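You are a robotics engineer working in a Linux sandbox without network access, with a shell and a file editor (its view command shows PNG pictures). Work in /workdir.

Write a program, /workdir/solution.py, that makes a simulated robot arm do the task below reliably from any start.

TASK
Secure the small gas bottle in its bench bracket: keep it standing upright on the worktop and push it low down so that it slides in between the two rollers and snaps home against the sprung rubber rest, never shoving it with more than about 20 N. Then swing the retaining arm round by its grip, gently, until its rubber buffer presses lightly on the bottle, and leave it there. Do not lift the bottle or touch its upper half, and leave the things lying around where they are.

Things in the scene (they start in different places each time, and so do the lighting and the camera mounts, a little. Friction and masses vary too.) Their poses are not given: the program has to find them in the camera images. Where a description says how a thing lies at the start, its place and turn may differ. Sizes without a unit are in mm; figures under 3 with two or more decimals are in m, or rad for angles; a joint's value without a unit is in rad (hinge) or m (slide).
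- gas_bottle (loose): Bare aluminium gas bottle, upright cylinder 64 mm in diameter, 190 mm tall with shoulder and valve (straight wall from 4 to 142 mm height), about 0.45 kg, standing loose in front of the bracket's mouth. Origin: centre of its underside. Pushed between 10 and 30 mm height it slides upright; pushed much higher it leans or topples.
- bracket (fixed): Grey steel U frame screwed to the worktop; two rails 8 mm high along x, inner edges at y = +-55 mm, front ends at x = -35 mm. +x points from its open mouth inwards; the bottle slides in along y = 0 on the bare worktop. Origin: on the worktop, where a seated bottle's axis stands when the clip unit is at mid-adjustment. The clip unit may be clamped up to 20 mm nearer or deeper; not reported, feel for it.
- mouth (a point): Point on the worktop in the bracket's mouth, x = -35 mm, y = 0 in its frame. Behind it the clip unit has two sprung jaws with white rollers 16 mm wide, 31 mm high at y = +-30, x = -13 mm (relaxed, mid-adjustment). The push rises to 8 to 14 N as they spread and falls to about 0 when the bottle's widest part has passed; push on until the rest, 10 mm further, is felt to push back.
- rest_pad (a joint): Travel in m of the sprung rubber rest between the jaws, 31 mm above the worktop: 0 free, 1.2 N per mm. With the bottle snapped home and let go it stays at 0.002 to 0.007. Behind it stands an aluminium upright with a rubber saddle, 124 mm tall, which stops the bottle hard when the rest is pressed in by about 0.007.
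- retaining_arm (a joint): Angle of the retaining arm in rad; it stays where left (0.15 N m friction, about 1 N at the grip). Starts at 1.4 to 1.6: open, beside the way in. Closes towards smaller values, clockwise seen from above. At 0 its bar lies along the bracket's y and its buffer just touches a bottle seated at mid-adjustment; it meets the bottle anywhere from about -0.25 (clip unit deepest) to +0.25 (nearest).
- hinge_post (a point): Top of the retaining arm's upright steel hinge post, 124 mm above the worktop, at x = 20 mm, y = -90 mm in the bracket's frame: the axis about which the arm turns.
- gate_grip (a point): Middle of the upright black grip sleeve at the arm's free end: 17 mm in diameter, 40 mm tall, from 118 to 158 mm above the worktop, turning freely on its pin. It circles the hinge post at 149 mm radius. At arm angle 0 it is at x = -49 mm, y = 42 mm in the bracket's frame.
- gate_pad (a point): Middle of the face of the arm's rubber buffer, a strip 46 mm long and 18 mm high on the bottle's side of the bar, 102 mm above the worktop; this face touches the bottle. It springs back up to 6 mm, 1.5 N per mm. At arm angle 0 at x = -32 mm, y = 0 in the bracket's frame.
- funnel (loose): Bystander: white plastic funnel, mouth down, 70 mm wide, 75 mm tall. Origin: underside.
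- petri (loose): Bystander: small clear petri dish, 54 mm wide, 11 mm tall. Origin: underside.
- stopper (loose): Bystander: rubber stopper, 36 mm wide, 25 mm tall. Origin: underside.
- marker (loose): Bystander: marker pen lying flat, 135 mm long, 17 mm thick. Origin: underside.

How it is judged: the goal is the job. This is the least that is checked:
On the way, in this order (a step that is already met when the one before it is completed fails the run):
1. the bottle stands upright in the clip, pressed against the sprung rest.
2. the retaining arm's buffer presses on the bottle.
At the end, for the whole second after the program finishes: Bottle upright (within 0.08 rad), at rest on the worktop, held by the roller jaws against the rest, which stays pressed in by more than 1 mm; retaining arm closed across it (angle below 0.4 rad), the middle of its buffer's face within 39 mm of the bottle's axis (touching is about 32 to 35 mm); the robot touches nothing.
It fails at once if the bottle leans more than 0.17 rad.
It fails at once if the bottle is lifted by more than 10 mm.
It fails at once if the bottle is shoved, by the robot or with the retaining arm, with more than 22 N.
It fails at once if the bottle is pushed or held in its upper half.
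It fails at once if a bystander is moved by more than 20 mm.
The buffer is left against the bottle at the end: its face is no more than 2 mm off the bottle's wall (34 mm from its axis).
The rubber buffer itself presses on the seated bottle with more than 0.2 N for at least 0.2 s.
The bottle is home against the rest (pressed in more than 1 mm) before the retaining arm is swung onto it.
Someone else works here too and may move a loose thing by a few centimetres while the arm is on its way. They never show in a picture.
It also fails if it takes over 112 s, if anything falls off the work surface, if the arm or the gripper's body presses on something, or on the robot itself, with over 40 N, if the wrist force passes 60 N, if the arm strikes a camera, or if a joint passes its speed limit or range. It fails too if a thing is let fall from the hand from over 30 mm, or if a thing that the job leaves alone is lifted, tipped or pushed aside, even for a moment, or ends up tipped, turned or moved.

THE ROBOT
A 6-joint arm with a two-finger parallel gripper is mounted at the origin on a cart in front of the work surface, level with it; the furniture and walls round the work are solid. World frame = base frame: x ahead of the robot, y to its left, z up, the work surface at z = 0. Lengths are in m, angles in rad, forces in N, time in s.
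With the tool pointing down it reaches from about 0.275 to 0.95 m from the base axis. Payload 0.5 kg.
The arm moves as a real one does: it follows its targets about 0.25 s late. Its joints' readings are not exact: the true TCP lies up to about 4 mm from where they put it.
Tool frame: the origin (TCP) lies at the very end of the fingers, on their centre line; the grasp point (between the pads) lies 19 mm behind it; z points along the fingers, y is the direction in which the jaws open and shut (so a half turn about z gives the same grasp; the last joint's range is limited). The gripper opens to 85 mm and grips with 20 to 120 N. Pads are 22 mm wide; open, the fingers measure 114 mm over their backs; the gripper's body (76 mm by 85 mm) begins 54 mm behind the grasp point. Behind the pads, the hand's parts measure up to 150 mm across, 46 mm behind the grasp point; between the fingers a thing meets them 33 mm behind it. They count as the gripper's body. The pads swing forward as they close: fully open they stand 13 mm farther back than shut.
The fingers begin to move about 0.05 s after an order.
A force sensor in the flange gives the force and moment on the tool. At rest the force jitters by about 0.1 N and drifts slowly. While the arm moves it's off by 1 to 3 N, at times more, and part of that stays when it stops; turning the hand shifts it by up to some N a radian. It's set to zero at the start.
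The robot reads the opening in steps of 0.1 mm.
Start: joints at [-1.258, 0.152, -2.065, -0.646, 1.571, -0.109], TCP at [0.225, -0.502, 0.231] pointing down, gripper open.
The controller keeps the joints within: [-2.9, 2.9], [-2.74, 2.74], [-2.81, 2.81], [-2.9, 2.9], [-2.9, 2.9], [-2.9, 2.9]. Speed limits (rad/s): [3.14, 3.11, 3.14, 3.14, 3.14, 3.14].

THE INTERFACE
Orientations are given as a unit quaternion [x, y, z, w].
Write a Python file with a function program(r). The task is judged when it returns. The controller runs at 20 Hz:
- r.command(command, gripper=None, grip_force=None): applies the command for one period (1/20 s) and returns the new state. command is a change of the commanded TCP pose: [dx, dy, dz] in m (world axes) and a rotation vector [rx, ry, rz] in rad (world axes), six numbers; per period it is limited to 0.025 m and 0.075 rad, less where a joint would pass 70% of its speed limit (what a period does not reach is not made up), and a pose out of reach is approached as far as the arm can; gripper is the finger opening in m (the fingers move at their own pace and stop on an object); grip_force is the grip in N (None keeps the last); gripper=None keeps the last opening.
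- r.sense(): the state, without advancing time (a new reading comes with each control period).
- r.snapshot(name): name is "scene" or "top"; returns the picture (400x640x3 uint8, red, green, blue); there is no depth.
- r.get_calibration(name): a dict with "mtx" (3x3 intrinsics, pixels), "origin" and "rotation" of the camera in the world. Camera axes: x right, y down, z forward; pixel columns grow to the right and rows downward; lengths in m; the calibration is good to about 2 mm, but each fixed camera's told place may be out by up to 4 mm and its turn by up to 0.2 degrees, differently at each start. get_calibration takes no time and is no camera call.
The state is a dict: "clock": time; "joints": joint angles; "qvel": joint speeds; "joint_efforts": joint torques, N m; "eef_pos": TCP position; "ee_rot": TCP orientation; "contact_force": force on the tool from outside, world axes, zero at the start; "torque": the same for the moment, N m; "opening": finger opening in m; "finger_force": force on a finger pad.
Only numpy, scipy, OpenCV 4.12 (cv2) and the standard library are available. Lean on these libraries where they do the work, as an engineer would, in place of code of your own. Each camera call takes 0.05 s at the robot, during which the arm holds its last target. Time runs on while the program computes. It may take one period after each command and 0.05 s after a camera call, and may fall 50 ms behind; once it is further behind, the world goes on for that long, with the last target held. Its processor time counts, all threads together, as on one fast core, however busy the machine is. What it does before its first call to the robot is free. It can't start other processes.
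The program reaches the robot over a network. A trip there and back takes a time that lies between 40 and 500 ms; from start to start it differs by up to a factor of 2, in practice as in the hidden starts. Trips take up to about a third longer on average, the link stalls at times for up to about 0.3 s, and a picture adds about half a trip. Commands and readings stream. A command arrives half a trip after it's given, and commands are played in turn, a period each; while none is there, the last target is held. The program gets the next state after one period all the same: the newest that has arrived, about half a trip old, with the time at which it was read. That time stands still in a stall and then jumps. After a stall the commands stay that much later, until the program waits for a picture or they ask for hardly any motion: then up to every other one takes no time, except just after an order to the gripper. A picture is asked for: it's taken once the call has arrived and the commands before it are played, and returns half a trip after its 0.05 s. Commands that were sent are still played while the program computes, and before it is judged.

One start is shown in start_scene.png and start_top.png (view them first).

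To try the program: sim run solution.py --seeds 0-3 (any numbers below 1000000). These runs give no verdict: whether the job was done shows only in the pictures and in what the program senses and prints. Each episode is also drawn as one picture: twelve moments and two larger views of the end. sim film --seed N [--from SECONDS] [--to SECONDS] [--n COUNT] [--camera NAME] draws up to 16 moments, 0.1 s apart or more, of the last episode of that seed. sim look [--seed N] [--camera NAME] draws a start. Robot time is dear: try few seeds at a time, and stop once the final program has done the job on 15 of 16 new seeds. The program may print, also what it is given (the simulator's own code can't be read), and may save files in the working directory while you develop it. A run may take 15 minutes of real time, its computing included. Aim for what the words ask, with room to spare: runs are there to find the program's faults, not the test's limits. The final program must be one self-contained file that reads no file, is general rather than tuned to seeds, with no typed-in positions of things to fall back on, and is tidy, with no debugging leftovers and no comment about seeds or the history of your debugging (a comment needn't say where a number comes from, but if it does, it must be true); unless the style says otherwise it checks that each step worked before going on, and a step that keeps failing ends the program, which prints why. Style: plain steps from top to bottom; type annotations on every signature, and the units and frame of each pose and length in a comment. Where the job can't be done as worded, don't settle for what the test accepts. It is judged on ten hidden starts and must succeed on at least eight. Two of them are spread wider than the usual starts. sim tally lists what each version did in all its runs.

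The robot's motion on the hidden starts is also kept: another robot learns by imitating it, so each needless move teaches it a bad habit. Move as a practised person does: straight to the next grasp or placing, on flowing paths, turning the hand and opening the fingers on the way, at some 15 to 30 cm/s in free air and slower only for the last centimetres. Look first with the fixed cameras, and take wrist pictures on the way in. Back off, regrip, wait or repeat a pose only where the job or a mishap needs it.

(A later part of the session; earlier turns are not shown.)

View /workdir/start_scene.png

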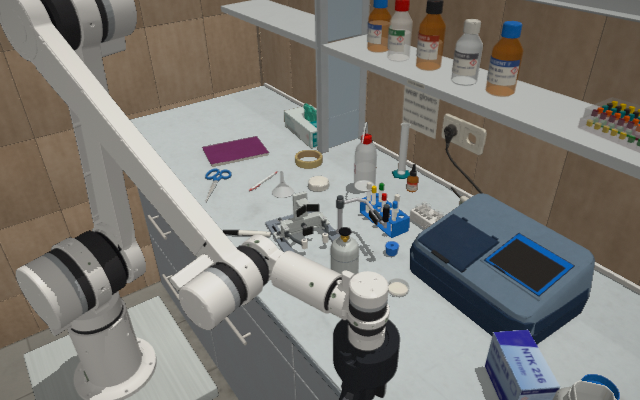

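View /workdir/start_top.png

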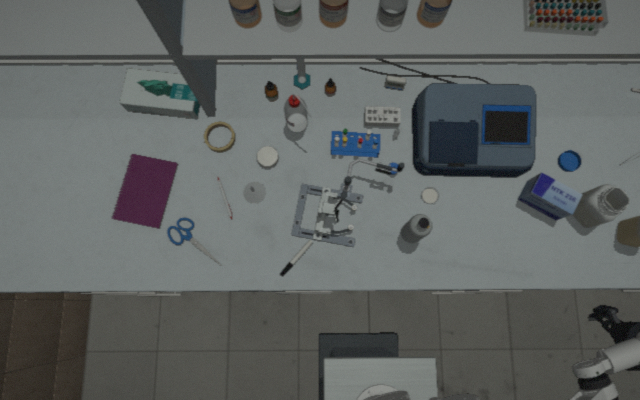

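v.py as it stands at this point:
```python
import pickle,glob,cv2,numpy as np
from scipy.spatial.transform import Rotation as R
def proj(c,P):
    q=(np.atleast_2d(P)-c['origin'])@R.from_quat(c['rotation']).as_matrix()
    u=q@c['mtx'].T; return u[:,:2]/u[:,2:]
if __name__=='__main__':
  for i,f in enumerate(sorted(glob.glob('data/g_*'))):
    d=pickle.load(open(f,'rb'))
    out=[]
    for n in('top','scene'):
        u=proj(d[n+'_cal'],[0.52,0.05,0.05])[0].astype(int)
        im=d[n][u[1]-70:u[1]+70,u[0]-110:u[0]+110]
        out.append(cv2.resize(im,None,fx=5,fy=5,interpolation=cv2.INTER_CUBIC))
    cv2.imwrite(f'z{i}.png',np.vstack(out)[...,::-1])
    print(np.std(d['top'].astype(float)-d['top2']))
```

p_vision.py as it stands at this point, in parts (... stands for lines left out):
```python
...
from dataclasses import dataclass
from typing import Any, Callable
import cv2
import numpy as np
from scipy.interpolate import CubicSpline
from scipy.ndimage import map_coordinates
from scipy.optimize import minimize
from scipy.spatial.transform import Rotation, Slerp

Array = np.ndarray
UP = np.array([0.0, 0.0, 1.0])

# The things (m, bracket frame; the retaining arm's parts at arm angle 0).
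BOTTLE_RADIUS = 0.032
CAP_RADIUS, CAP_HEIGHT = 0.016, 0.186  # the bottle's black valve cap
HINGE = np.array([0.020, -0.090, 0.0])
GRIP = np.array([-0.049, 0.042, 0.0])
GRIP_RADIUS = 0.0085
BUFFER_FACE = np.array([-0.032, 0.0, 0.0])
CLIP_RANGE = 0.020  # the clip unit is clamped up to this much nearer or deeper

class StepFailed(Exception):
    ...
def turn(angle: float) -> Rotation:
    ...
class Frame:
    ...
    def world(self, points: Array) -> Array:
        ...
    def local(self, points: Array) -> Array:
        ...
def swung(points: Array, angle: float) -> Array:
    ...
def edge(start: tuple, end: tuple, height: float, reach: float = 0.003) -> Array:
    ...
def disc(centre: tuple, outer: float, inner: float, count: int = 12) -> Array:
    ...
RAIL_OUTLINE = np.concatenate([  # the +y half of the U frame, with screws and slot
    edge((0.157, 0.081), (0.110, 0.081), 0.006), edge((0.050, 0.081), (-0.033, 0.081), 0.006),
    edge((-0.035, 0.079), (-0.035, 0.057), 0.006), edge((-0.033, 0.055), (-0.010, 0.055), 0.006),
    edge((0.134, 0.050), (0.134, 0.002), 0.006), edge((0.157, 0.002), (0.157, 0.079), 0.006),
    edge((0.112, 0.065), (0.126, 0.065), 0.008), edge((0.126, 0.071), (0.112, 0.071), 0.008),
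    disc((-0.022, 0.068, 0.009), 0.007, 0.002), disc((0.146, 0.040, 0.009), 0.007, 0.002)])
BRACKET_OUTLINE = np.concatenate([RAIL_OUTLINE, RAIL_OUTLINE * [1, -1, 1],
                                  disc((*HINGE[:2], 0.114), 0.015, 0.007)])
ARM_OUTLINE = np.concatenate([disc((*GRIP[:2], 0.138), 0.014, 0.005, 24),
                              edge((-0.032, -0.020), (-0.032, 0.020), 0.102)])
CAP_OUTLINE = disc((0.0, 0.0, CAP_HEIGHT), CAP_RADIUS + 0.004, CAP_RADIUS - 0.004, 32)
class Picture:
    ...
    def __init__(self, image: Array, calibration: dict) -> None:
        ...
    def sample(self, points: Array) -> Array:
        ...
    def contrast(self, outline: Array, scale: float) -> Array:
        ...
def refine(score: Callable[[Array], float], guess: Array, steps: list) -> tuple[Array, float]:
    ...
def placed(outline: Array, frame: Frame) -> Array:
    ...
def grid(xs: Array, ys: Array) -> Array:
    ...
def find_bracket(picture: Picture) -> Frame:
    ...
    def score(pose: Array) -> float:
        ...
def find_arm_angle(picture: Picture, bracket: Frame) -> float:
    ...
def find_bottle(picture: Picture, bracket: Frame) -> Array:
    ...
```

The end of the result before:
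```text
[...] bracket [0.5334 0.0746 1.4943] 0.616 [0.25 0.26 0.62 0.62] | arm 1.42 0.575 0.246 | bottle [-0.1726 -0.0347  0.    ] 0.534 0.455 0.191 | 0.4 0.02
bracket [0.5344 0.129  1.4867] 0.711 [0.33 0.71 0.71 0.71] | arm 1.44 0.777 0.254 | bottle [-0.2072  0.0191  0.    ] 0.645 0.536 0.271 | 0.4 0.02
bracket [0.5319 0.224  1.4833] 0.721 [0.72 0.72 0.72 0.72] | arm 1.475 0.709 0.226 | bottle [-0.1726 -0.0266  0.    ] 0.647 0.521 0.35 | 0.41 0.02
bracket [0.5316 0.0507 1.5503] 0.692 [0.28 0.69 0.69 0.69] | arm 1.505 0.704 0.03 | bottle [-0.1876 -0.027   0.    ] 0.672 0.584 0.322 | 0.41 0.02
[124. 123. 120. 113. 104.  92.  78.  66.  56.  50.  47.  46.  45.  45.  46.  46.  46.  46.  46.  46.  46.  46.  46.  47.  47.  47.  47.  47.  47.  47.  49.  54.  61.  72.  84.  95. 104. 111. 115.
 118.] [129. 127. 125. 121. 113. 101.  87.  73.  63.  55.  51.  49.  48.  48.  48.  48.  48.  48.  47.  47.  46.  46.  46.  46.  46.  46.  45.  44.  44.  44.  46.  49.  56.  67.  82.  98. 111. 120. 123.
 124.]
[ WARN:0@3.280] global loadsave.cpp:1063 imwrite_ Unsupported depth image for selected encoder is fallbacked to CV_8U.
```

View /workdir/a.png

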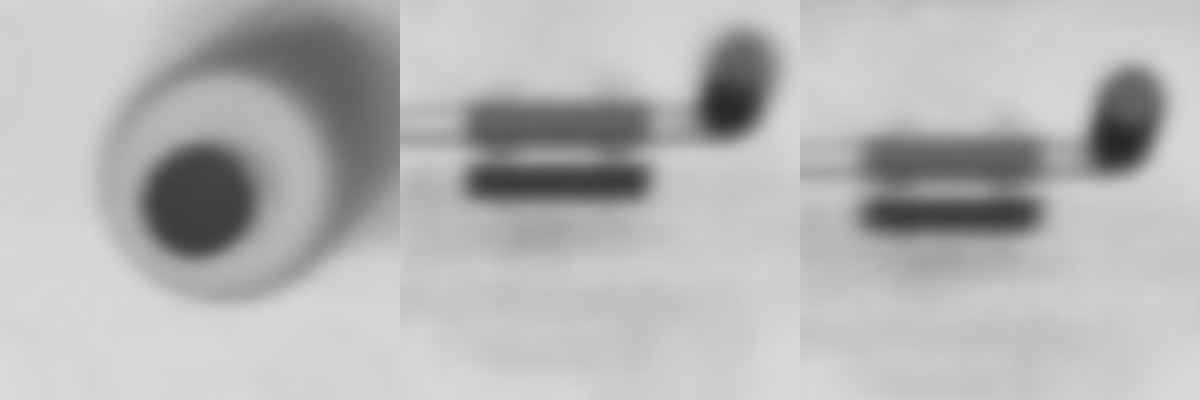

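```bash
cd /workdir; sed -i 's/CAP_HEIGHT = 0.016/CAP_HEIGHT = 0.014/' p_vision.py; cat > harness.py <<'E'

import pickle as _pk, time as _tm
np.set_printoptions(precision=4,suppress=True,linewidth=200)
_L={'log':[],'pics':[],'notes':[]}
def DBG(*a):
    _L['notes'].append((len(_L['log']),a))
    print('[%d]'%len(_L['log']),*[round(float(x),4) if isinstance(x,(float,np.floating)) else (np.round(x,4) if isinstance(x,list) else x) for x in a])
class _R:
    def __init__(s,r): s.r=r
    def sense(s): return s.r.sense()
    def get_calibration(s,n): return s.r.get_calibration(n)
    def command(s,c,gripper=None,grip_force=None):
        st=s.r.command(c,gripper,grip_force); _L['log'].append((np.array(c),st)); return st
    def snapshot(s,n):
        im=s.r.snapshot(n); _L['pics'].append((n,im,s.r.get_calibration(n),s.r.sense(),len(_L['log']))); return im
_prog=program
def program(r):
    try: _prog(_R(r))
    finally:
        f='data/r_%d.pkl'%_tm.time_ns(); _pk.dump(_L,open(f,'wb')); print(f)
E
cat > p_exp.py <<'E'

DT=0.05
TILT=np.radians(40)
def hand_rot(heading,tilt):
    return turn(heading)*Rotation.from_rotvec([0,-tilt,0])*Rotation.from_rotvec([0,np.pi,0])
class Hand:
    def __init__(s,r):
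        s.r=r; s.state=r.sense(); s.pos=s.state['eef_pos'].copy(); s.rot=Rotation.from_quat(s.state['ee_rot'])
    def step(s,pos,rot,g=None):
        s.state=s.r.command(np.r_[pos-s.pos,(rot*s.rot.inv()).as_rotvec()],g); s.pos,s.rot=pos,rot
    def glide(s,pts,rot,T,g=None):
        pts=np.array([s.pos,*pts]); u=np.r_[0,np.cumsum(np.linalg.norm(np.diff(pts,axis=0),axis=1))]; u/=u[-1]
        sp=CubicSpline(u,pts); sl=Slerp([0,1],Rotation.concatenate([s.rot,rot]))
        n=int(T/DT)
        for k in range(1,n+1):
            t=(1-np.cos(np.pi*k/n))/2; s.step(sp(t),sl(t),g)
    def hold(s,n):
        for _ in range(n): s.step(s.pos,s.rot)
def program(r):
    h=Hand(r)
    look=lambda: Picture(r.snapshot('top'),r.get_calibration('top'))
    p=look(); b=find_bracket(p); a=find_arm_angle(p,b); q=find_bottle(p,b)
    ql=b.local(q); hd=0.5*np.arctan2(-ql[1],-0.07-ql[0]); 
    d=turn(b.yaw+hd).apply([1,0,0])
    h.glide([q-0.085*d+0.065*UP],hand_rot(b.yaw+hd,TILT),2.6,0.03)
    p=look(); q=find_bottle(p,b); h.hold(12); p=look();r.snapshot('scene'); q=find_bottle(p,b)
    ql=b.local(q); hd=0.5*np.arctan2(-ql[1],-0.07-ql[0]); d=turn(b.yaw+hd).apply([1,0,0])
    h.glide([q-0.05*d+0.016*UP],hand_rot(b.yaw+hd,TILT),1.0)
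    h.hold(10); f0=h.state['contact_force'].copy()
    h.glide([q-0.036*d+0.016*UP],h.rot,0.6)
    h.glide([b.world(np.array([-0.07-0.036,0,0.016]))],hand_rot(b.yaw,TILT),2.0)
    h.hold(10);p=look(); find_bottle(p,b)
    d=turn(b.yaw).apply([1,0,0]); phase=0
    for k in range(400):
        f=-(h.state['contact_force']-f0)@d
        if phase==0 and f>6: phase=1
        if phase==1 and f<3: phase=2
        if (phase==2 and f>8) or f>17 or b.local(h.pos)[0]>0.0: break
        h.step(h.pos+d*DT*(0.015 if phase==0 else 0.01 if phase==1 else 0.005),h.rot)
    h.hold(10); p=look(); find_bottle(p,b)
    h.glide([h.pos-0.02*d],h.rot,1.0); h.hold(10);p=look(); find_bottle(p,b)
    hg=b.world(swung(GRIP,a)); 
    h.glide([h.pos-0.05*d+0.09*UP,hg+0.2*UP],hand_rot(b.yaw+a+np.arctan2(69,132)-np.pi/2,0),2.5,0.044)
    h.hold(10); look(); r.snapshot('scene')
E
cat p_vision.py p_exp.py harness.py > dev.py; sim run dev.py --seeds 0-1
```

```text
seed 0: ran (26.19 s, 0.16 s of it while the program computed)
  peaks (forces smoothed over 0.04 s; joint_speed as a share of its limit): {'wrist_N': 18.01, 'joint_speed': 0.2}
  printed:
    [0] bracket [0.5203 0.1011 1.3728] 0.6547 [0.65 0.39 0.65 0.65]
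    [0] arm 1.57 0.7078 0.3866
    [0] bottle [-0.1826  0.0302  0.    ] 0.8355 0.8848 0.2734
    [52] bottle [-0.1828  0.0302  0.    ] 0.8338 0.8786 0.2734
    [64] bottle [-0.1826  0.0302  0.    ] 0.834 0.8856 0.2873
    [155] bottle [-0.0727 -0.0015  0.    ] 0.8262 0.8403 0.2512
    [352] bottle [0.0158 0.0005 0.    ] 0.8096 0.7825 0.2525
    [382] bottle [0.0145 0.0005 0.    ] 0.8107 0.8278 0.2599
    data/r_1799213715422642198.pkl
seed 1: ran (25.67 s, 0.15 s of it while the program computed)
  peaks (forces smoothed over 0.04 s; joint_speed as a share of its limit): {'wrist_N': 13.42, 'joint_speed': 0.22}
  printed:
    [0] bracket [0.539  0.1745 1.4041] 0.7609 [0.76 0.76 0.76 0.76]
    [0] arm 1.465 0.7642 0.1851
    [0] bottle [-0.1884  0.0243  0.    ] 0.7707 0.7043 0.3333
    [52] bottle [-0.1884  0.0244  0.    ] 0.7601 0.7048 0.3201
    [64] bottle [-0.1884  0.0244  0.    ] 0.7637 0.7121 0.3244
    [155] bottle [-0.0683  0.0036  0.    ] 0.7698 0.7531 0.3287
    [341] bottle [ 0.0085 -0.0009  0.    ] 0.7941 0.7684 0.3295
    [371] bottle [ 0.0078 -0.0008  0.    ] 0.7808 0.7542 0.3262
    data/r_1799213714552803550.pkl
seed 0 drawn, picture: /workdir/pics/film_22_0.png
seed 1 drawn, picture: /workdir/pics/film_22_1.png
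2 run
```

View /workdir/pics/film_22_0.png

```bash
cd /workdir; cat > an.py <<'E'
import pickle,glob,sys,numpy as np,cv2
from v import proj
from scipy.spatial.transform import Rotation as R
np.set_printoptions(precision=2,suppress=True,linewidth=200)
rows=[]
for f in sorted(glob.glob('data/r_*')):
    L=pickle.load(open(f,'rb')); b=L['notes'][0][1][1]; T=R.from_rotvec([0,0,-b[2]]); o=b*[1,1,0]
    c=L['pics'][0][3]['eef_pos'].copy();print(f)
    f0=L['log'][93][1]['contact_force']
    for i,(cm,s) in enumerate(L['log']):
        c=c+cm[:3]
        if i%(3 if 140<i<385 else 8)==0: print(i,round(s['clock'],2),T.apply(c-o)*1e3,T.apply(s['eef_pos']-o)*1e3,T.apply(s['contact_force']-f0),s['joints'][[0,4,5]])
    ims=[]
    for n,im,cal,s,i in L['pics']:
        if n=='top' and i in (52,64,155) or i>385 and n=='top':
            u=proj(cal,s['eef_pos'])[0].astype(int); z=cv2.resize(im[u[1]-35:u[1]+35,u[0]-35:u[0]+35],None,fx=7,fy=7,interpolation=cv2.INTER_CUBIC)
            w=(proj(cal,s['eef_pos'])[0]-u+35.5)*7; cv2.circle(z,tuple(w.astype(int)),3,(255,0,0),-1); ims.append(z)
    rows.append(np.hstack(ims))
cv2.imwrite('a.png',np.vstack(rows)[...,::-1])
E
python3 an.py
```

View /workdir/a.png

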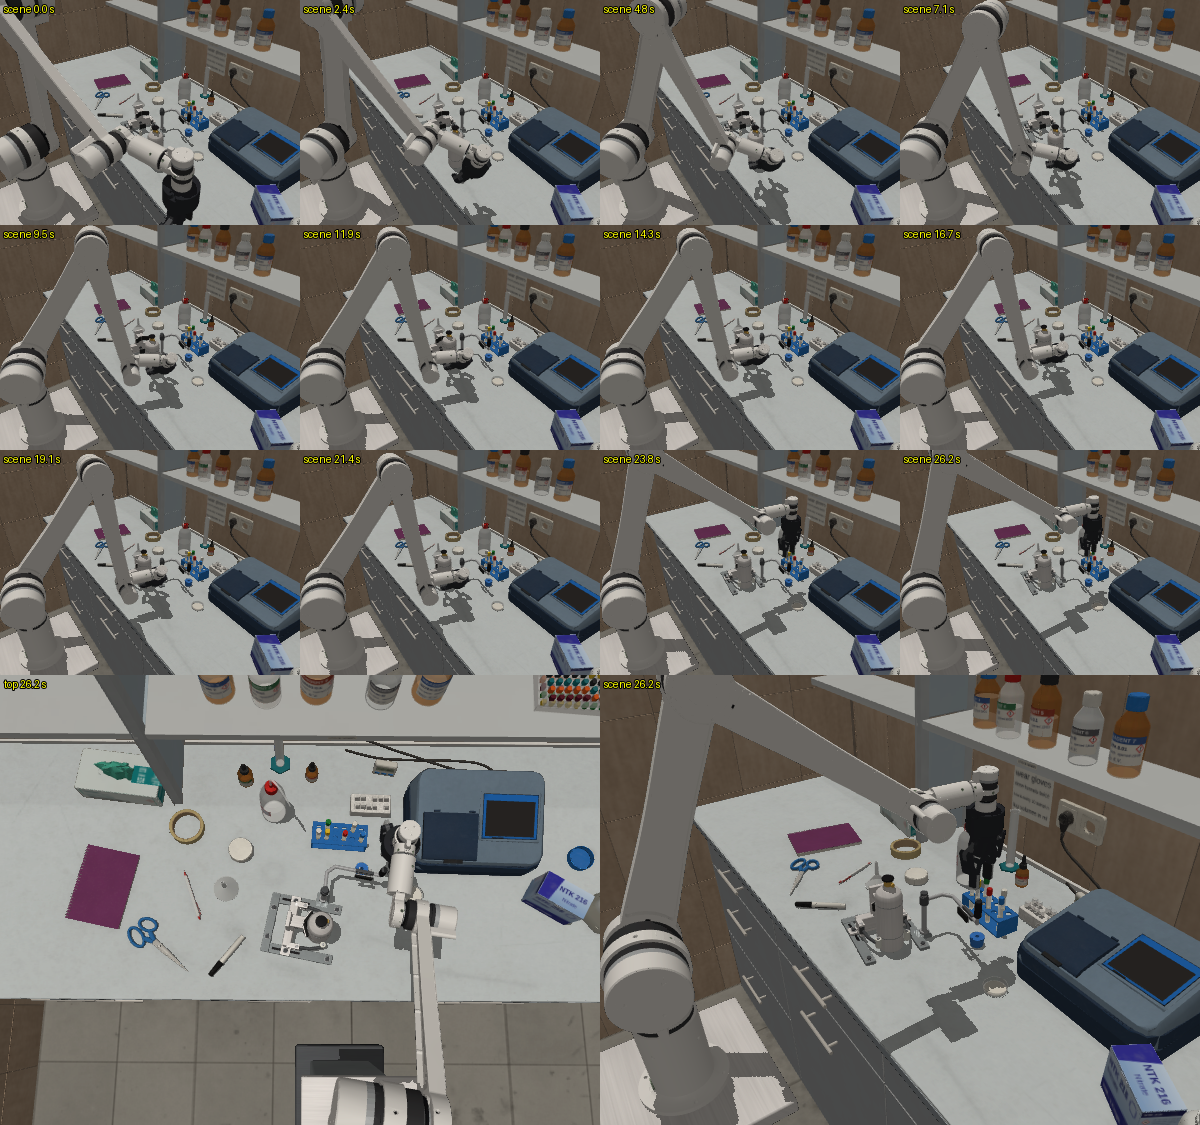

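```text
data/r_1799213714552803550.pkl
0 0.41 [-718.09  197.28  230.49] [-718.49  197.45  230.64] [ 3.08 -4.21  4.51] [-1.26  1.57 -0.11]
8 0.81 [-686.36  185.57  218.7 ] [-718.67  197.02  231.05] [ 2.93 -3.89  4.6 ] [-1.26  1.57 -0.1 ]
16 1.21 [-610.97  157.72  190.67] [-685.37  183.99  218.8 ] [ 2.48 -4.02  3.7 ] [-1.21  1.59 -0.01]
24 1.61 [-509.17  120.13  152.82] [-611.45  155.73  191.34] [ 2.97 -2.6   2.62] [-1.11  1.65  0.19]
32 2.01 [-404.29   81.39  113.83] [-511.04  118.16  156.78] [ 0.73 -2.97  1.92] [-0.97  1.78  0.46]
40 2.39 [-320.35   50.4    82.63] [-411.77   81.09  119.41] [ 0.58 -2.55  2.22] [-0.82  1.95  0.73]
48 2.81 [-276.59   34.24   66.36] [-324.46   49.35   86.72] [-0.25 -1.17  1.24] [-0.69  2.12  0.98]
56 3.51 [-272.94   32.89   65.01] [-274.27   32.65   66.42] [ 0.11 -0.45 -0.24] [-0.61  2.22  1.14]
64 4.52 [-272.73   32.87   64.7 ] [-273.41   32.66   65.67] [ 0.15 -0.66 -0.47] [-0.61  2.22  1.14]
72 4.92 [-258.27   31.47   44.34] [-272.42   32.26   64.43] [-0.3  -0.55 -0.16] [-0.6   2.22  1.14]
80 5.32 [-240.04   29.7    18.68] [-257.83   31.1    43.52] [-0.17 -0.45  0.57] [-0.57  2.23  1.18]
88 5.72 [-238.14   29.52   16.01] [-241.38   29.96   20.23] [-0.14 -0.36 -0.55] [-0.54  2.24  1.22]
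96 6.11 [-235.74   29.27   16.01] [-238.85   29.14   17.15] [-0.05 -0.27  0.07] [-0.54  2.24  1.23]
104 6.52 [-224.22   28.09   16.01] [-235.19   28.81   16.79] [-0.6  -0.67 -0.11] [-0.53  2.24  1.24]
112 6.92 [-212.93   25.41   16.01] [-225.39   27.82   16.61] [-1.09 -0.51 -0.65] [-0.51  2.24  1.26]
120 7.31 [-183.38   18.38   16.01] [-212.21   26.95   16.25] [-1.96 -0.72  1.72] [-0.48  2.25  1.29]
128 7.72 [-146.85    9.7    16.01] [-183.22   18.7    16.22] [-1.27 -0.69 -0.36] [-0.41  2.25  1.34]
136 8.12 [-117.29    2.67   16.01] [-147.64    9.53   16.54] [-0.86 -0.81 -0.89] [-0.34  2.26  1.4 ]
141 8.37 [-107.64    0.38   16.01] [-128.      4.82   16.6 ] [-1.08 -0.57 -0.56] [-0.29  2.26  1.43]
144 8.52 [-106.01   -0.01   16.01] [-118.75    2.63   16.65] [-0.82 -0.64 -1.04] [-0.28  2.26  1.44]
147 8.67 [-106.01   -0.01   16.01] [-112.14    1.08   16.65] [-0.85 -0.83 -1.2 ] [-0.26  2.26  1.45]
150 8.81 [-106.01   -0.01   16.01] [-108.57    0.26   16.65] [-0.66 -1.26 -0.99] [-0.25  2.26  1.46]
153 8.96 [-106.01   -0.01   16.01] [-107.17   -0.04   16.66] [-0.93 -0.72 -1.26] [-0.25  2.26  1.46]
156 9.39 [-104.51   -0.01   16.01] [-106.52   -0.23   16.68] [-1.   -1.05 -1.15] [-0.25  2.26  1.46]
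159 9.56 [-102.26   -0.01   16.01] [-106.47   -0.24   16.67] [-1.12 -1.35 -0.95] [-0.25  2.26  1.46]
162 9.7 [-100.01   -0.01   16.01] [-105.66   -0.27   16.7 ] [-0.99 -1.38 -0.92] [-0.25  2.26  1.46]
165 9.86 [-97.76  -0.01  16.01] [-103.84   -0.29   16.72] [-1.17 -1.21 -1.18] [-0.24  2.26  1.47]
168 10.01 [-95.51  -0.01  16.01] [-101.76   -0.28   16.69] [-1.13 -1.44 -1.19] [-0.24  2.26  1.47]
171 10.15 [-93.26  -0.01  16.01] [-99.75  -0.28  16.71] [-1.1  -1.69 -0.6 ] [-0.24  2.27  1.48]
174 10.31 [-91.01  -0.01  16.01] [-97.43  -0.24  16.69] [-1.1  -1.63 -1.07] [-0.23  2.27  1.49]
177 10.46 [-88.76  -0.01  16.01] [-95.21  -0.23  16.67] [-0.85 -1.56 -0.76] [-0.23  2.27  1.49]
180 10.61 [-86.51  -0.01  16.01] [-92.96  -0.23  16.67] [-0.95 -1.86 -1.33] [-0.22  2.27  1.5 ]
183 10.76 [-84.26  -0.01  16.01] [-90.7   -0.22  16.66] [-1.2  -1.25 -1.27] [-0.22  2.27  1.5 ]
186 10.91 [-82.01  -0.01  16.01] [-88.48  -0.24  16.67] [-0.91 -1.65 -0.98] [-0.21  2.27  1.51]
189 11.06 [-79.76  -0.01  16.01] [-86.22  -0.23  16.65] [-0.91 -1.29 -1.02] [-0.21  2.27  1.51]
192 11.21 [-77.51  -0.01  16.01] [-83.97  -0.22  16.65] [-1.37 -1.38 -0.81] [-0.21  2.27  1.52]
195 11.36 [-75.26  -0.01  16.01] [-81.71  -0.22  16.65] [-0.96 -1.74 -1.01] [-0.2   2.27  1.53]
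198 11.51 [-73.01  -0.01  16.01] [-79.46  -0.22  16.65] [-1.33 -1.83 -1.27] [-0.2   2.27  1.53]
201 11.66 [-70.76  -0.01  16.01] [-77.22  -0.22  16.65] [-1.44 -1.47 -1.09] [-0.19  2.27  1.54]
204 11.8 [-68.51  -0.01  16.01] [-75.22  -0.36  16.66] [-2.3  -2.04 -1.71] [-0.19  2.27  1.54]
207 11.95 [-66.26  -0.01  16.01] [-73.34  -0.96  16.82] [-4.15 -4.17 -2.45] [-0.18  2.27  1.55]
210 12.11 [-64.01  -0.01  16.01] [-71.26  -1.5   17.01] [-4.44 -3.9  -2.34] [-0.18  2.27  1.56]
213 12.26 [-62.01  -0.01  16.01] [-69.13  -0.87  16.63] [-6.85 -2.9  -1.57] [-0.18  2.27  1.56]
216 12.41 [-60.51  -0.01  16.01] [-67.19  -1.01  16.69] [-7.35 -3.8  -1.75] [-0.17  2.27  1.57]
219 12.55 [-59.01  -0.01  16.01] [-65.11  -1.42  16.82] [-6.3  -5.36 -2.36] [-0.17  2.27  1.57]
222 12.71 [-57.51  -0.01  16.01] [-63.37  -1.64  16.86] [-6.93 -5.64 -2.37] [-0.16  2.27  1.58]
225 12.86 [-56.01  -0.01  16.01] [-61.94  -1.79  16.87] [-7.27 -5.63 -2.91] [-0.16  2.26  1.58]
228 13.0 [-54.51  -0.01  16.01] [-60.63  -1.81  16.82] [-8.32 -6.09 -2.74] [-0.16  2.26  1.59]
231 13.16 [-53.01  -0.01  16.01] [-59.18  -1.86  16.79] [-8.62 -5.52 -2.75] [-0.15  2.26  1.59]
234 13.31 [-51.51  -0.01  16.01] [-57.5   -1.51  16.68] [-5.96 -4.18 -2.04] [-0.15  2.26  1.59]
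237 13.45 [-50.01  -0.01  16.01] [-55.23  -0.69  16.55] [-5.05 -1.8  -0.71] [-0.15  2.27  1.6 ]
240 13.6 [-48.76  -0.01  16.01] [-53.03  -0.12  16.64] [-3.37 -3.19 -1.99] [-0.14  2.27  1.6 ]
243 13.76 [-48.01  -0.01  16.01] [-50.74  -0.22  17.12] [-0.52 -2.57 -0.37] [-0.14  2.27  1.6 ]
246 13.91 [-47.26  -0.01  16.01] [-49.45  -0.24  17.12] [-1.24 -2.77 -0.55] [-0.14  2.27  1.61]
249 14.06 [-46.51  -0.01  16.01] [-48.62  -0.29  17.07] [-1.04 -2.76 -0.18] [-0.14  2.27  1.61]
252 14.21 [-45.76  -0.01  16.01] [-48.04  -0.38  16.99] [-1.27 -2.73  0.71] [-0.13  2.27  1.61]
255 14.35 [-45.01  -0.01  16.01] [-47.41  -0.44  16.95] [-1.64 -2.66  1.01] [-0.13  2.27  1.62]
258 14.51 [-44.26  -0.01  16.01] [-46.67  -0.44  16.91] [-1.31 -2.66  0.95] [-0.13  2.27  1.62]
261 14.66 [-43.51  -0.01  16.01] [-45.93  -0.42  16.87] [-1.49 -2.76  1.28] [-0.13  2.27  1.62]
264 14.8 [-42.76  -0.01  16.01] [-45.2   -0.25  16.73] [-0.96 -2.41  0.7 ] [-0.13  2.27  1.62]
267 14.95 [-42.01  -0.01  16.01] [-44.22   0.4   16.23] [-0.09 -1.26 -0.16] [-0.13  2.27  1.62]
270 15.11 [-41.26  -0.01  16.01] [-43.54   0.48  16.3 ] [-0.64 -1.48 -0.19] [-0.12  2.27  1.62]
273 15.25 [-40.51  -0.01  16.01] [-42.94   0.12  16.5 ] [-0.09 -1.47 -0.66] [-0.12  2.27  1.63]
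276 15.41 [-39.76  -0.01  16.01] [-42.19  -0.17  16.63] [-0.25 -1.56 -0.35] [-0.12  2.27  1.63]
279 15.56 [-39.01  -0.01  16.01] [-41.46  -0.18  16.66] [-0.48 -1.41 -0.36] [-0.12  2.27  1.63]
282 15.71 [-38.26  -0.01  16.01] [-40.72  -0.21  16.64] [-0.26 -1.   -0.52] [-0.12  2.27  1.63]
285 15.86 [-37.51  -0.01  16.01] [-39.96  -0.23  16.66] [-0.16 -0.82 -0.45] [-0.12  2.27  1.63]
288 16.01 [-36.76  -0.01  16.01] [-39.21  -0.22  16.65] [-0.52 -1.1  -0.18] [-0.12  2.27  1.64]
291 16.15 [-36.01  -0.01  16.01] [-38.49  -0.22  16.67] [-0.36 -1.42 -0.24] [-0.11  2.27  1.64]
294 16.3 [-35.26  -0.01  16.01] [-37.76  -0.24  16.66] [-0.03 -1.16 -0.25] [-0.11  2.27  1.64]
297 16.45 [-34.51  -0.01  16.01] [-37.    -0.24  16.67] [-0.28 -1.47 -0.2 ] [-0.11  2.27  1.64]
300 16.61 [-33.76  -0.01  16.01] [-36.19  -0.24  16.68] [-0.19 -1.22 -0.13] [-0.11  2.27  1.64]
303 16.76 [-33.01  -0.01  16.01] [-35.49  -0.26  16.67] [-0.37 -1.22 -0.18] [-0.11  2.27  1.65]
306 16.91 [-32.26  -0.01  16.01] [-34.72  -0.23  16.66] [-0.36 -1.36 -0.47] [-0.11  2.27  1.65]
309 17.05 [-31.51  -0.01  16.01] [-33.99  -0.25  16.69] [-0.3  -1.35  0.  ] [-0.11  2.27  1.65]
312 17.21 [-30.76  -0.01  16.01] [-33.19  -0.23  16.68] [ 0.27 -1.05 -0.18] [-0.1   2.27  1.65]
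315 17.35 [-30.01  -0.01  16.01] [-32.55  -0.24  16.64] [-0.62 -1.4  -0.61] [-0.1   2.27  1.65]
318 17.5 [-29.26  -0.01  16.01] [-32.09  -0.34  16.6 ] [-2.05 -1.58 -0.02] [-0.1   2.26  1.66]
321 17.66 [-28.51  -0.01  16.01] [-31.37  -0.53  16.65] [-2.67 -1.69 -0.34] [-0.1   2.26  1.66]
324 17.8 [-27.76  -0.01  16.01] [-30.79  -0.63  16.61] [-4.1  -1.92  0.16] [-0.1   2.26  1.66]
327 17.94 [-27.01  -0.01  16.01] [-30.43  -0.83  16.6 ] [-6.3  -2.45  0.78] [-0.1   2.26  1.66]
330 18.1 [-26.26  -0.01  16.01] [-30.1   -1.09  16.56] [-8.05 -2.8   0.93] [-0.1   2.26  1.66]
333 18.26 [-26.26  -0.01  16.01] [-29.79  -1.38  16.52] [-10.2   -2.96   1.45] [-0.1   2.26  1.67]
336 18.4 [-26.26  -0.01  16.01] [-29.55  -1.57  16.48] [-11.93  -2.7    1.98] [-0.1   2.26  1.67]
339 18.55 [-26.26  -0.01  16.01] [-29.43  -1.63  16.44] [-12.79  -1.99   2.47] [-0.1   2.26  1.67]
342 19.0 [-26.75  -0.01  16.01] [-29.4   -1.67  16.44] [-13.26  -2.     2.52] [-0.1   2.26  1.67]
345 19.16 [-29.18  -0.01  16.01] [-29.42  -1.68  16.42] [-13.27  -1.98   2.58] [-0.1   2.26  1.67]
348 19.31 [-33.17  -0.01  16.01] [-29.39  -1.66  16.43] [-13.45  -2.2    2.68] [-0.1   2.26  1.67]
351 19.45 [-37.82  -0.01  16.01] [-29.41  -1.65  16.41] [-14.01  -2.2    2.57] [-0.1   2.26  1.67]
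354 19.61 [-42.13  -0.01  16.01] [-30.02  -1.6   16.26] [-5.22 -3.12  2.85] [-0.1   2.26  1.66]
357 19.76 [-45.17  -0.01  16.01] [-32.66  -0.91  14.94] [ 0.24 -1.69 -0.51] [-0.1   2.26  1.65]
360 19.9 [-46.26  -0.01  16.01] [-37.77  -0.3   15.47] [ 0.49 -1.4  -0.42] [-0.11  2.27  1.64]
363 20.05 [-46.26  -0.01  16.01] [-42.58  -0.43  16.4 ] [ 0.2  -0.99 -0.43] [-0.12  2.27  1.63]
366 20.21 [-46.26  -0.01  16.01] [-45.43  -0.45  16.65] [ 0.38 -1.28 -0.13] [-0.13  2.27  1.62]
369 20.36 [-46.26  -0.01  16.01] [-46.33  -0.34  16.64] [ 0.48 -1.   -0.61] [-0.13  2.27  1.62]
372 20.81 [-46.93   0.32  17.09] [-46.67  -0.23  16.66] [ 0.1  -1.58 -0.2 ] [-0.13  2.27  1.62]
375 20.96 [-50.39   1.94  22.72] [-46.69  -0.22  16.66] [ 0.22 -1.52 -0.48] [-0.13  2.27  1.62]
378 21.1 [-56.47   4.4   32.75] [-46.83   0.08  17.09] [ 0.04 -1.64 -0.53] [-0.13  2.27  1.62]
381 21.25 [-64.61   6.78  46.51] [-48.78   1.14  19.9 ] [ 0.28 -1.42 -1.06] [-0.13  2.26  1.61]
384 21.41 [-74.06   7.94  63.08] [-53.49   2.89  27.62] [ 0.04 -1.86 -0.4 ] [-0.14  2.24  1.59]
392 21.81 [-99.51  -3.24 113.07] [-74.62   6.59  64.58] [ 0.4  -1.97  1.35] [-0.14  2.14  1.52]
400 22.21 [-115.96  -42.63  157.34] [-102.36   -2.37  111.05] [ 0.75 -2.53  1.68] [-0.14  1.98  1.44]
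408 22.61 [-120.35  -98.1   185.9 ] [-119.36  -40.93  154.49] [ 1.13 -2.94  3.23] [-0.11  1.81  1.38]
416 23.01 [-118.95 -138.85  198.55] [-124.59  -95.22  187.74] [ 2.19 -3.48  4.4 ] [-0.07  1.67  1.34]
424 23.4 [-118.55 -144.69  200.01] [-122.34 -135.12  200.12] [ 1.99 -3.27  4.38] [-0.05  1.59  1.33]
data/r_1799213715422642198.pkl
0 0.4 [-648.39  170.83  230.47] [-648.74  170.94  230.62] [ 3.48  5.71 -4.92] [-1.26  1.57 -0.11]
8 0.81 [-621.21  161.61  218.68] [-648.92  170.59  231.03] [ 3.01  6.03 -4.91] [-1.26  1.57 -0.1 ]
16 1.2 [-556.59  139.68  190.65] [-619.61  159.86  218.19] [ 3.8   5.04 -4.87] [-1.22  1.59 -0.01]
24 1.61 [-469.35  110.07  152.8 ] [-554.07  136.72  191.13] [ 3.8   4.52 -3.15] [-1.14  1.65  0.19]
32 2.01 [-379.47   79.56  113.8 ] [-467.58  106.87  155.1 ] [ 2.16  2.56 -2.01] [-1.03  1.78  0.44]
40 2.41 [-307.53   55.14   82.6 ] [-379.05   76.87  116.23] [ 1.69  1.16 -1.53] [-0.92  1.95  0.69]
48 2.8 [-270.03   42.42   66.33] [-310.06   53.78   86.05] [ 0.67  0.05 -1.41] [-0.82  2.1   0.89]
56 3.48 [-266.9    41.35   64.97] [-268.18   41.05   66.32] [ 0.03  0.58 -0.04] [-0.76  2.19  1.03]
64 4.43 [-266.69   41.33   64.67] [-267.35   41.09   65.65] [ 0.08  0.48 -0.25] [-0.76  2.19  1.03]
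72 4.83 [-252.23   39.41   44.3 ] [-266.28   40.63   64.21] [-0.18  0.27 -0.28] [-0.76  2.19  1.03]
80 5.23 [-234.     36.99   18.64] [-251.14   38.95   42.56] [-0.37 -0.24 -0.07] [-0.73  2.2   1.07]
88 5.63 [-232.11   36.74   15.97] [-234.92   37.23   19.77] [ 0.21  0.55 -0.27] [-0.7   2.21  1.1 ]
96 6.03 [-229.71   36.42   15.97] [-232.84   36.32   17.08] [ 0.18  0.1  -0.03] [-0.69  2.21  1.11]
104 6.43 [-218.23   34.91   15.97] [-228.69   35.85   16.76] [-0.33  0.38 -0.22] [-0.68  2.22  1.12]
112 6.83 [-207.51   31.58   15.97] [-219.05   34.67   16.59] [-0.07  0.12 -0.31] [-0.66  2.22  1.14]
120 7.22 [-179.45   22.85   15.97] [-205.98   32.35   16.29] [-1.78  0.33  1.28] [-0.64  2.23  1.16]
128 7.63 [-144.76   12.07   15.97] [-177.85   22.65   16.27] [-1.02  1.11 -0.49] [-0.57  2.23  1.2 ]
136 8.03 [-116.7     3.35   15.97] [-144.84   11.79   16.46] [-0.45  0.97 -1.76] [-0.49  2.24  1.25]
141 8.28 [-107.53    0.49   15.97] [-126.32    5.91   16.56] [-0.22  0.81 -1.26] [-0.45  2.25  1.28]
144 8.43 [-105.98    0.01   15.97] [-117.7     3.2    16.61] [-0.51  0.99 -1.14] [-0.43  2.25  1.29]
147 8.58 [-105.98    0.01   15.97] [-111.3     1.24   16.6 ] [-0.09  1.11 -1.72] [-0.42  2.25  1.3 ]
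150 8.72 [-105.98    0.01   15.97] [-108.32    0.33   16.63] [-0.37  0.99 -1.  ] [-0.41  2.25  1.3 ]
153 8.88 [-105.98    0.01   15.97] [-107.05   -0.08   16.66] [-0.38  1.17 -1.65] [-0.41  2.25  1.3 ]
156 9.31 [-104.48    0.01   15.97] [-106.5    -0.25   16.67] [-0.76  1.24 -1.15] [-0.41  2.25  1.3 ]
159 9.45 [-102.23    0.01   15.97] [-106.47   -0.27   16.66] [-0.57  1.3  -1.32] [-0.41  2.25  1.3 ]
162 9.61 [-99.98   0.01  15.97] [-105.52   -0.43   16.74] [-0.7   0.88 -1.07] [-0.4   2.25  1.31]
165 9.76 [-97.73   0.01  15.97] [-104.02   -0.55   16.76] [-0.83  0.9  -1.34] [-0.4   2.25  1.31]
168 9.91 [-95.48   0.01  15.97] [-102.22   -0.77   16.82] [-0.61  1.14 -1.1 ] [-0.4   2.25  1.31]
171 10.06 [-93.23   0.01  15.97] [-100.16   -1.02   16.91] [ 0.12  0.88 -1.22] [-0.39  2.25  1.32]
174 10.21 [-90.98   0.01  15.97] [-97.98  -1.23  16.98] [-0.38  1.16 -1.57] [-0.39  2.25  1.33]
177 10.36 [-88.73   0.01  15.97] [-95.78  -1.47  17.07] [-0.87  0.9  -1.11] [-0.38  2.25  1.33]
180 10.51 [-86.48   0.01  15.97] [-93.56  -1.64  17.13] [-0.24  1.05 -1.23] [-0.38  2.25  1.34]
183 10.66 [-84.23   0.01  15.97] [-91.23  -1.36  17.09] [-0.88 -0.02 -0.72] [-0.37  2.25  1.34]
186 10.81 [-81.98   0.01  15.97] [-88.92  -0.9   16.98] [-0.87  0.78 -0.03] [-0.37  2.26  1.35]
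189 10.96 [-79.73   0.01  15.97] [-86.62  -0.65  16.9 ] [-0.65  0.47 -0.25] [-0.37  2.26  1.35]
192 11.11 [-77.48   0.01  15.97] [-84.34  -0.51  16.83] [-1.23  1.05  0.18] [-0.36  2.26  1.36]
195 11.26 [-75.23   0.01  15.97] [-82.08  -0.43  16.81] [-1.45  1.16  0.77] [-0.36  2.26  1.37]
198 11.41 [-72.98   0.01  15.97] [-79.83  -0.4   16.77] [-1.27  0.67  0.73] [-0.35  2.26  1.37]
201 11.56 [-70.73   0.01  15.97] [-77.57  -0.37  16.76] [-1.08  0.98  1.35] [-0.35  2.26  1.38]
204 11.7 [-68.48   0.01  15.97] [-75.46  -0.33  16.72] [-1.24  0.79  1.17] [-0.34  2.26  1.38]
207 11.85 [-66.23   0.01  15.97] [-73.18  -0.31  16.7 ] [-1.35  0.83  1.34] [-0.34  2.26  1.39]
210 12.01 [-63.98   0.01  15.97] [-70.83  -0.29  16.68] [-1.53  0.65  0.91] [-0.33  2.26  1.4 ]
213 12.16 [-61.73   0.01  15.97] [-68.58  -0.25  16.66] [-0.86  0.81  1.27] [-0.33  2.26  1.4 ]
216 12.3 [-59.48   0.01  15.97] [-66.44  -0.22  16.66] [-0.84  1.25  1.31] [-0.32  2.26  1.41]
219 12.45 [-57.23   0.01  15.97] [-64.18  -0.14  16.63] [-1.15  1.1   1.72] [-0.32  2.26  1.41]
222 12.61 [-54.98   0.01  15.97] [-61.82  -0.06  16.59] [-1.53  0.95  2.12] [-0.31  2.26  1.42]
225 12.76 [-52.73   0.01  15.97] [-59.79   0.09  16.46] [-4.01  2.91  3.9 ] [-0.31  2.26  1.42]
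228 12.91 [-50.73   0.01  15.97] [-58.15   0.03  16.42] [-8.42  4.15  5.03] [-0.31  2.26  1.43]
231 13.05 [-49.23   0.01  15.97] [-56.34   0.03  16.41] [-7.94  3.66  5.28] [-0.3   2.26  1.44]
234 13.21 [-47.73   0.01  15.97] [-53.97   0.12  16.4 ] [-7.37  2.68  5.26] [-0.3   2.26  1.44]
237 13.35 [-46.23   0.01  15.97] [-52.35   0.19  16.39] [-8.23  2.79  5.75] [-0.29  2.26  1.45]
240 13.51 [-44.73   0.01  15.97] [-50.83   0.22  16.38] [-8.5   2.77  5.86] [-0.29  2.26  1.45]
243 13.66 [-43.23   0.01  15.97] [-49.46   0.25  16.38] [-9.71  1.95  5.9 ] [-0.29  2.26  1.46]
246 13.8 [-41.73   0.01  15.97] [-48.13   0.33  16.35] [-9.45  2.05  6.09] [-0.29  2.26  1.46]
249 13.96 [-40.23   0.01  15.97] [-46.15   0.65  16.32] [-7.38  3.35  5.99] [-0.28  2.26  1.46]
252 14.1 [-38.73   0.01  15.97] [-44.4    0.98  16.19] [-6.21  2.91  5.43] [-0.28  2.26  1.47]
255 14.26 [-37.23   0.01  15.97] [-42.41   1.25  16.23] [-3.6   1.51  3.34] [-0.28  2.26  1.47]
258 14.41 [-35.98   0.01  15.97] [-40.36   1.68  16.1 ] [-1.18 -0.06  1.06] [-0.27  2.27  1.48]
261 14.55 [-35.23   0.01  15.97] [-38.66   1.72  15.82] [-1.11  0.73  0.32] [-0.27  2.27  1.48]
264 14.71 [-34.48   0.01  15.97] [-37.25   1.01  16.  ] [-0.71  0.88 -0.81] [-0.26  2.27  1.48]
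267 14.85 [-33.73   0.01  15.97] [-36.38   0.57  16.15] [-0.8   1.02 -1.3 ] [-0.26  2.26  1.49]
270 14.99 [-32.98   0.01  15.97] [-35.67   0.28  16.29] [-0.48  1.07 -1.48] [-0.26  2.26  1.49]
273 15.16 [-32.23   0.01  15.97] [-34.87   0.04  16.42] [-0.71  1.67 -1.61] [-0.26  2.26  1.49]
276 15.31 [-31.48   0.01  15.97] [-34.15  -0.06  16.46] [-0.85  1.47 -1.59] [-0.26  2.26  1.49]
279 15.45 [-30.73   0.01  15.97] [-33.4   -0.14  16.56] [-0.43  1.41 -1.6 ] [-0.26  2.27  1.49]
282 15.6 [-29.98   0.01  15.97] [-32.57  -0.22  16.64] [-0.87  1.3  -1.26] [-0.26  2.27  1.5 ]
285 15.75 [-29.23   0.01  15.97] [-31.56  -0.65  17.1 ] [ 0.61  0.41 -0.42] [-0.25  2.27  1.5 ]
288 15.91 [-28.48   0.01  15.97] [-30.81  -0.51  16.99] [ 1.03  1.2  -0.42] [-0.25  2.27  1.5 ]
291 16.05 [-27.73   0.01  15.97] [-30.13  -0.37  16.89] [ 0.6  1.1 -0.3] [-0.25  2.27  1.5 ]
294 16.21 [-26.98   0.01  15.97] [-29.37  -0.24  16.79] [ 0.47  1.   -0.39] [-0.25  2.27  1.5 ]
297 16.35 [-26.23   0.01  15.97] [-28.69  -0.13  16.76] [0.45 1.16 0.03] [-0.25  2.27  1.51]
300 16.5 [-25.48   0.01  15.97] [-28.01  -0.36  16.77] [ 0.75  0.71 -0.43] [-0.25  2.27  1.51]
303 16.65 [-24.73   0.01  15.97] [-27.31  -0.33  16.72] [ 0.74  0.98 -0.27] [-0.24  2.27  1.51]
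306 16.81 [-23.98   0.01  15.97] [-26.58  -0.28  16.67] [ 0.81  1.15 -0.53] [-0.24  2.27  1.51]
309 16.95 [-23.23   0.01  15.97] [-25.89  -0.27  16.66] [ 0.23  0.64 -0.38] [-0.24  2.27  1.51]
312 17.11 [-22.48   0.01  15.97] [-25.09  -0.26  16.67] [0.62 0.85 0.26] [-0.24  2.27  1.52]
315 17.26 [-21.73   0.01  15.97] [-24.36  -0.26  16.66] [ 0.43  0.83 -0.16] [-0.24  2.27  1.52]
318 17.4 [-20.98   0.01  15.97] [-23.67  -0.24  16.63] [ 0.11  1.05 -0.21] [-0.24  2.27  1.52]
321 17.55 [-20.23   0.01  15.97] [-22.92  -0.25  16.63] [ 0.19  0.82 -0.75] [-0.24  2.27  1.52]
324 17.7 [-19.48   0.01  15.97] [-22.17  -0.24  16.62] [ 0.36  1.15 -0.61] [-0.23  2.27  1.52]
327 17.86 [-18.73   0.01  15.97] [-21.39  -0.26  16.63] [ 0.89  1.08 -0.66] [-0.23  2.27  1.53]
330 18.01 [-17.98   0.01  15.97] [-20.73  -0.3   16.61] [-0.81  0.84  0.03] [-0.23  2.27  1.53]
333 18.15 [-17.23   0.01  15.97] [-20.27  -0.29  16.56] [-2.2   1.22  0.46] [-0.23  2.27  1.53]
336 18.31 [-16.48   0.01  15.97] [-19.54  -0.29  16.54] [-4.08  1.49  0.81] [-0.23  2.27  1.53]
339 18.46 [-15.73   0.01  15.97] [-19.22  -0.41  16.46] [-7.21  2.28  2.1 ] [-0.23  2.26  1.53]
342 18.61 [-15.23   0.01  15.97] [-19.03  -0.55  16.4 ] [-9.79  2.99  3.3 ] [-0.23  2.26  1.54]
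345 18.76 [-15.23   0.01  15.97] [-18.83  -0.69  16.36] [-12.25   3.97   4.54] [-0.23  2.26  1.54]
348 18.91 [-15.23   0.01  15.97] [-18.64  -0.81  16.3 ] [-14.75   4.09   5.61] [-0.22  2.26  1.54]
351 19.06 [-15.23   0.01  15.97] [-18.6   -0.86  16.29] [-15.77   4.6    6.22] [-0.22  2.26  1.54]
354 19.48 [-16.32   0.01  15.97] [-18.57  -0.89  16.3 ] [-15.98   4.71   5.93] [-0.22  2.26  1.54]
357 19.63 [-19.36   0.01  15.97] [-18.59  -0.89  16.27] [-15.76   4.53   6.21] [-0.22  2.26  1.54]
360 19.78 [-23.67   0.01  15.97] [-18.58  -0.89  16.29] [-15.7    4.41   6.33] [-0.22  2.26  1.54]
363 19.93 [-28.32   0.01  15.97] [-18.62  -0.82  16.23] [-12.41   3.23   7.17] [-0.22  2.26  1.54]
366 20.08 [-32.3    0.01  15.97] [-19.67  -0.01  15.38] [0.61 0.86 0.11] [-0.23  2.27  1.53]
369 20.23 [-34.74   0.01  15.97] [-23.98  -0.11  14.74] [ 0.75  1.15 -0.7 ] [-0.24  2.27  1.51]
372 20.38 [-35.23   0.01  15.97] [-29.17  -1.89  16.44] [ 0.69  0.5  -0.19] [-0.25  2.27  1.5 ]
375 20.52 [-35.23   0.01  15.97] [-33.05  -1.38  16.86] [ 0.77  0.59 -0.14] [-0.26  2.27  1.5 ]
378 20.68 [-35.23   0.01  15.97] [-34.92  -0.71  16.75] [ 1.01  0.46 -0.34] [-0.26  2.27  1.49]
381 20.83 [-35.23   0.01  15.97] [-35.43  -0.45  16.68] [1.06 0.81 0.31] [-0.26  2.27  1.49]
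384 21.27 [-36.78   0.77  18.54] [-35.64  -0.28  16.69] [ 1.36  0.85 -0.09] [-0.26  2.27  1.49]
392 21.66 [-54.1    6.83  47.97] [-38.47   1.4   20.94] [ 1.73  1.07 -1.14] [-0.26  2.25  1.48]
400 22.07 [-80.89   3.1   97.27] [-56.26   6.1   51.87] [ 1.54  0.73 -0.31] [-0.27  2.18  1.41]
408 22.45 [-102.81  -28.71  145.88] [-82.07   4.72  95.68] [ 2.91  2.36 -1.51] [-0.28  2.04  1.32]
416 22.87 [-112.41  -85.78  179.59] [-106.36  -29.19  144.88] [ 4.23  2.65 -2.95] [-0.25  1.87  1.24]
424 23.25 [-112.87 -140.14  196.07] [-116.14  -83.32  181.3 ] [ 3.16  4.11 -3.63] [-0.21  1.72  1.18]
432 23.67 [-112.04 -158.88  199.97] [-117.26 -137.43  198.7 ] [ 3.4   5.83 -4.94] [-0.17  1.6   1.15]
440 24.06 [-112.04 -158.88  199.97] [-113.04 -157.32  200.43] [ 3.35  4.81 -5.57] [-0.15  1.57  1.14]
```

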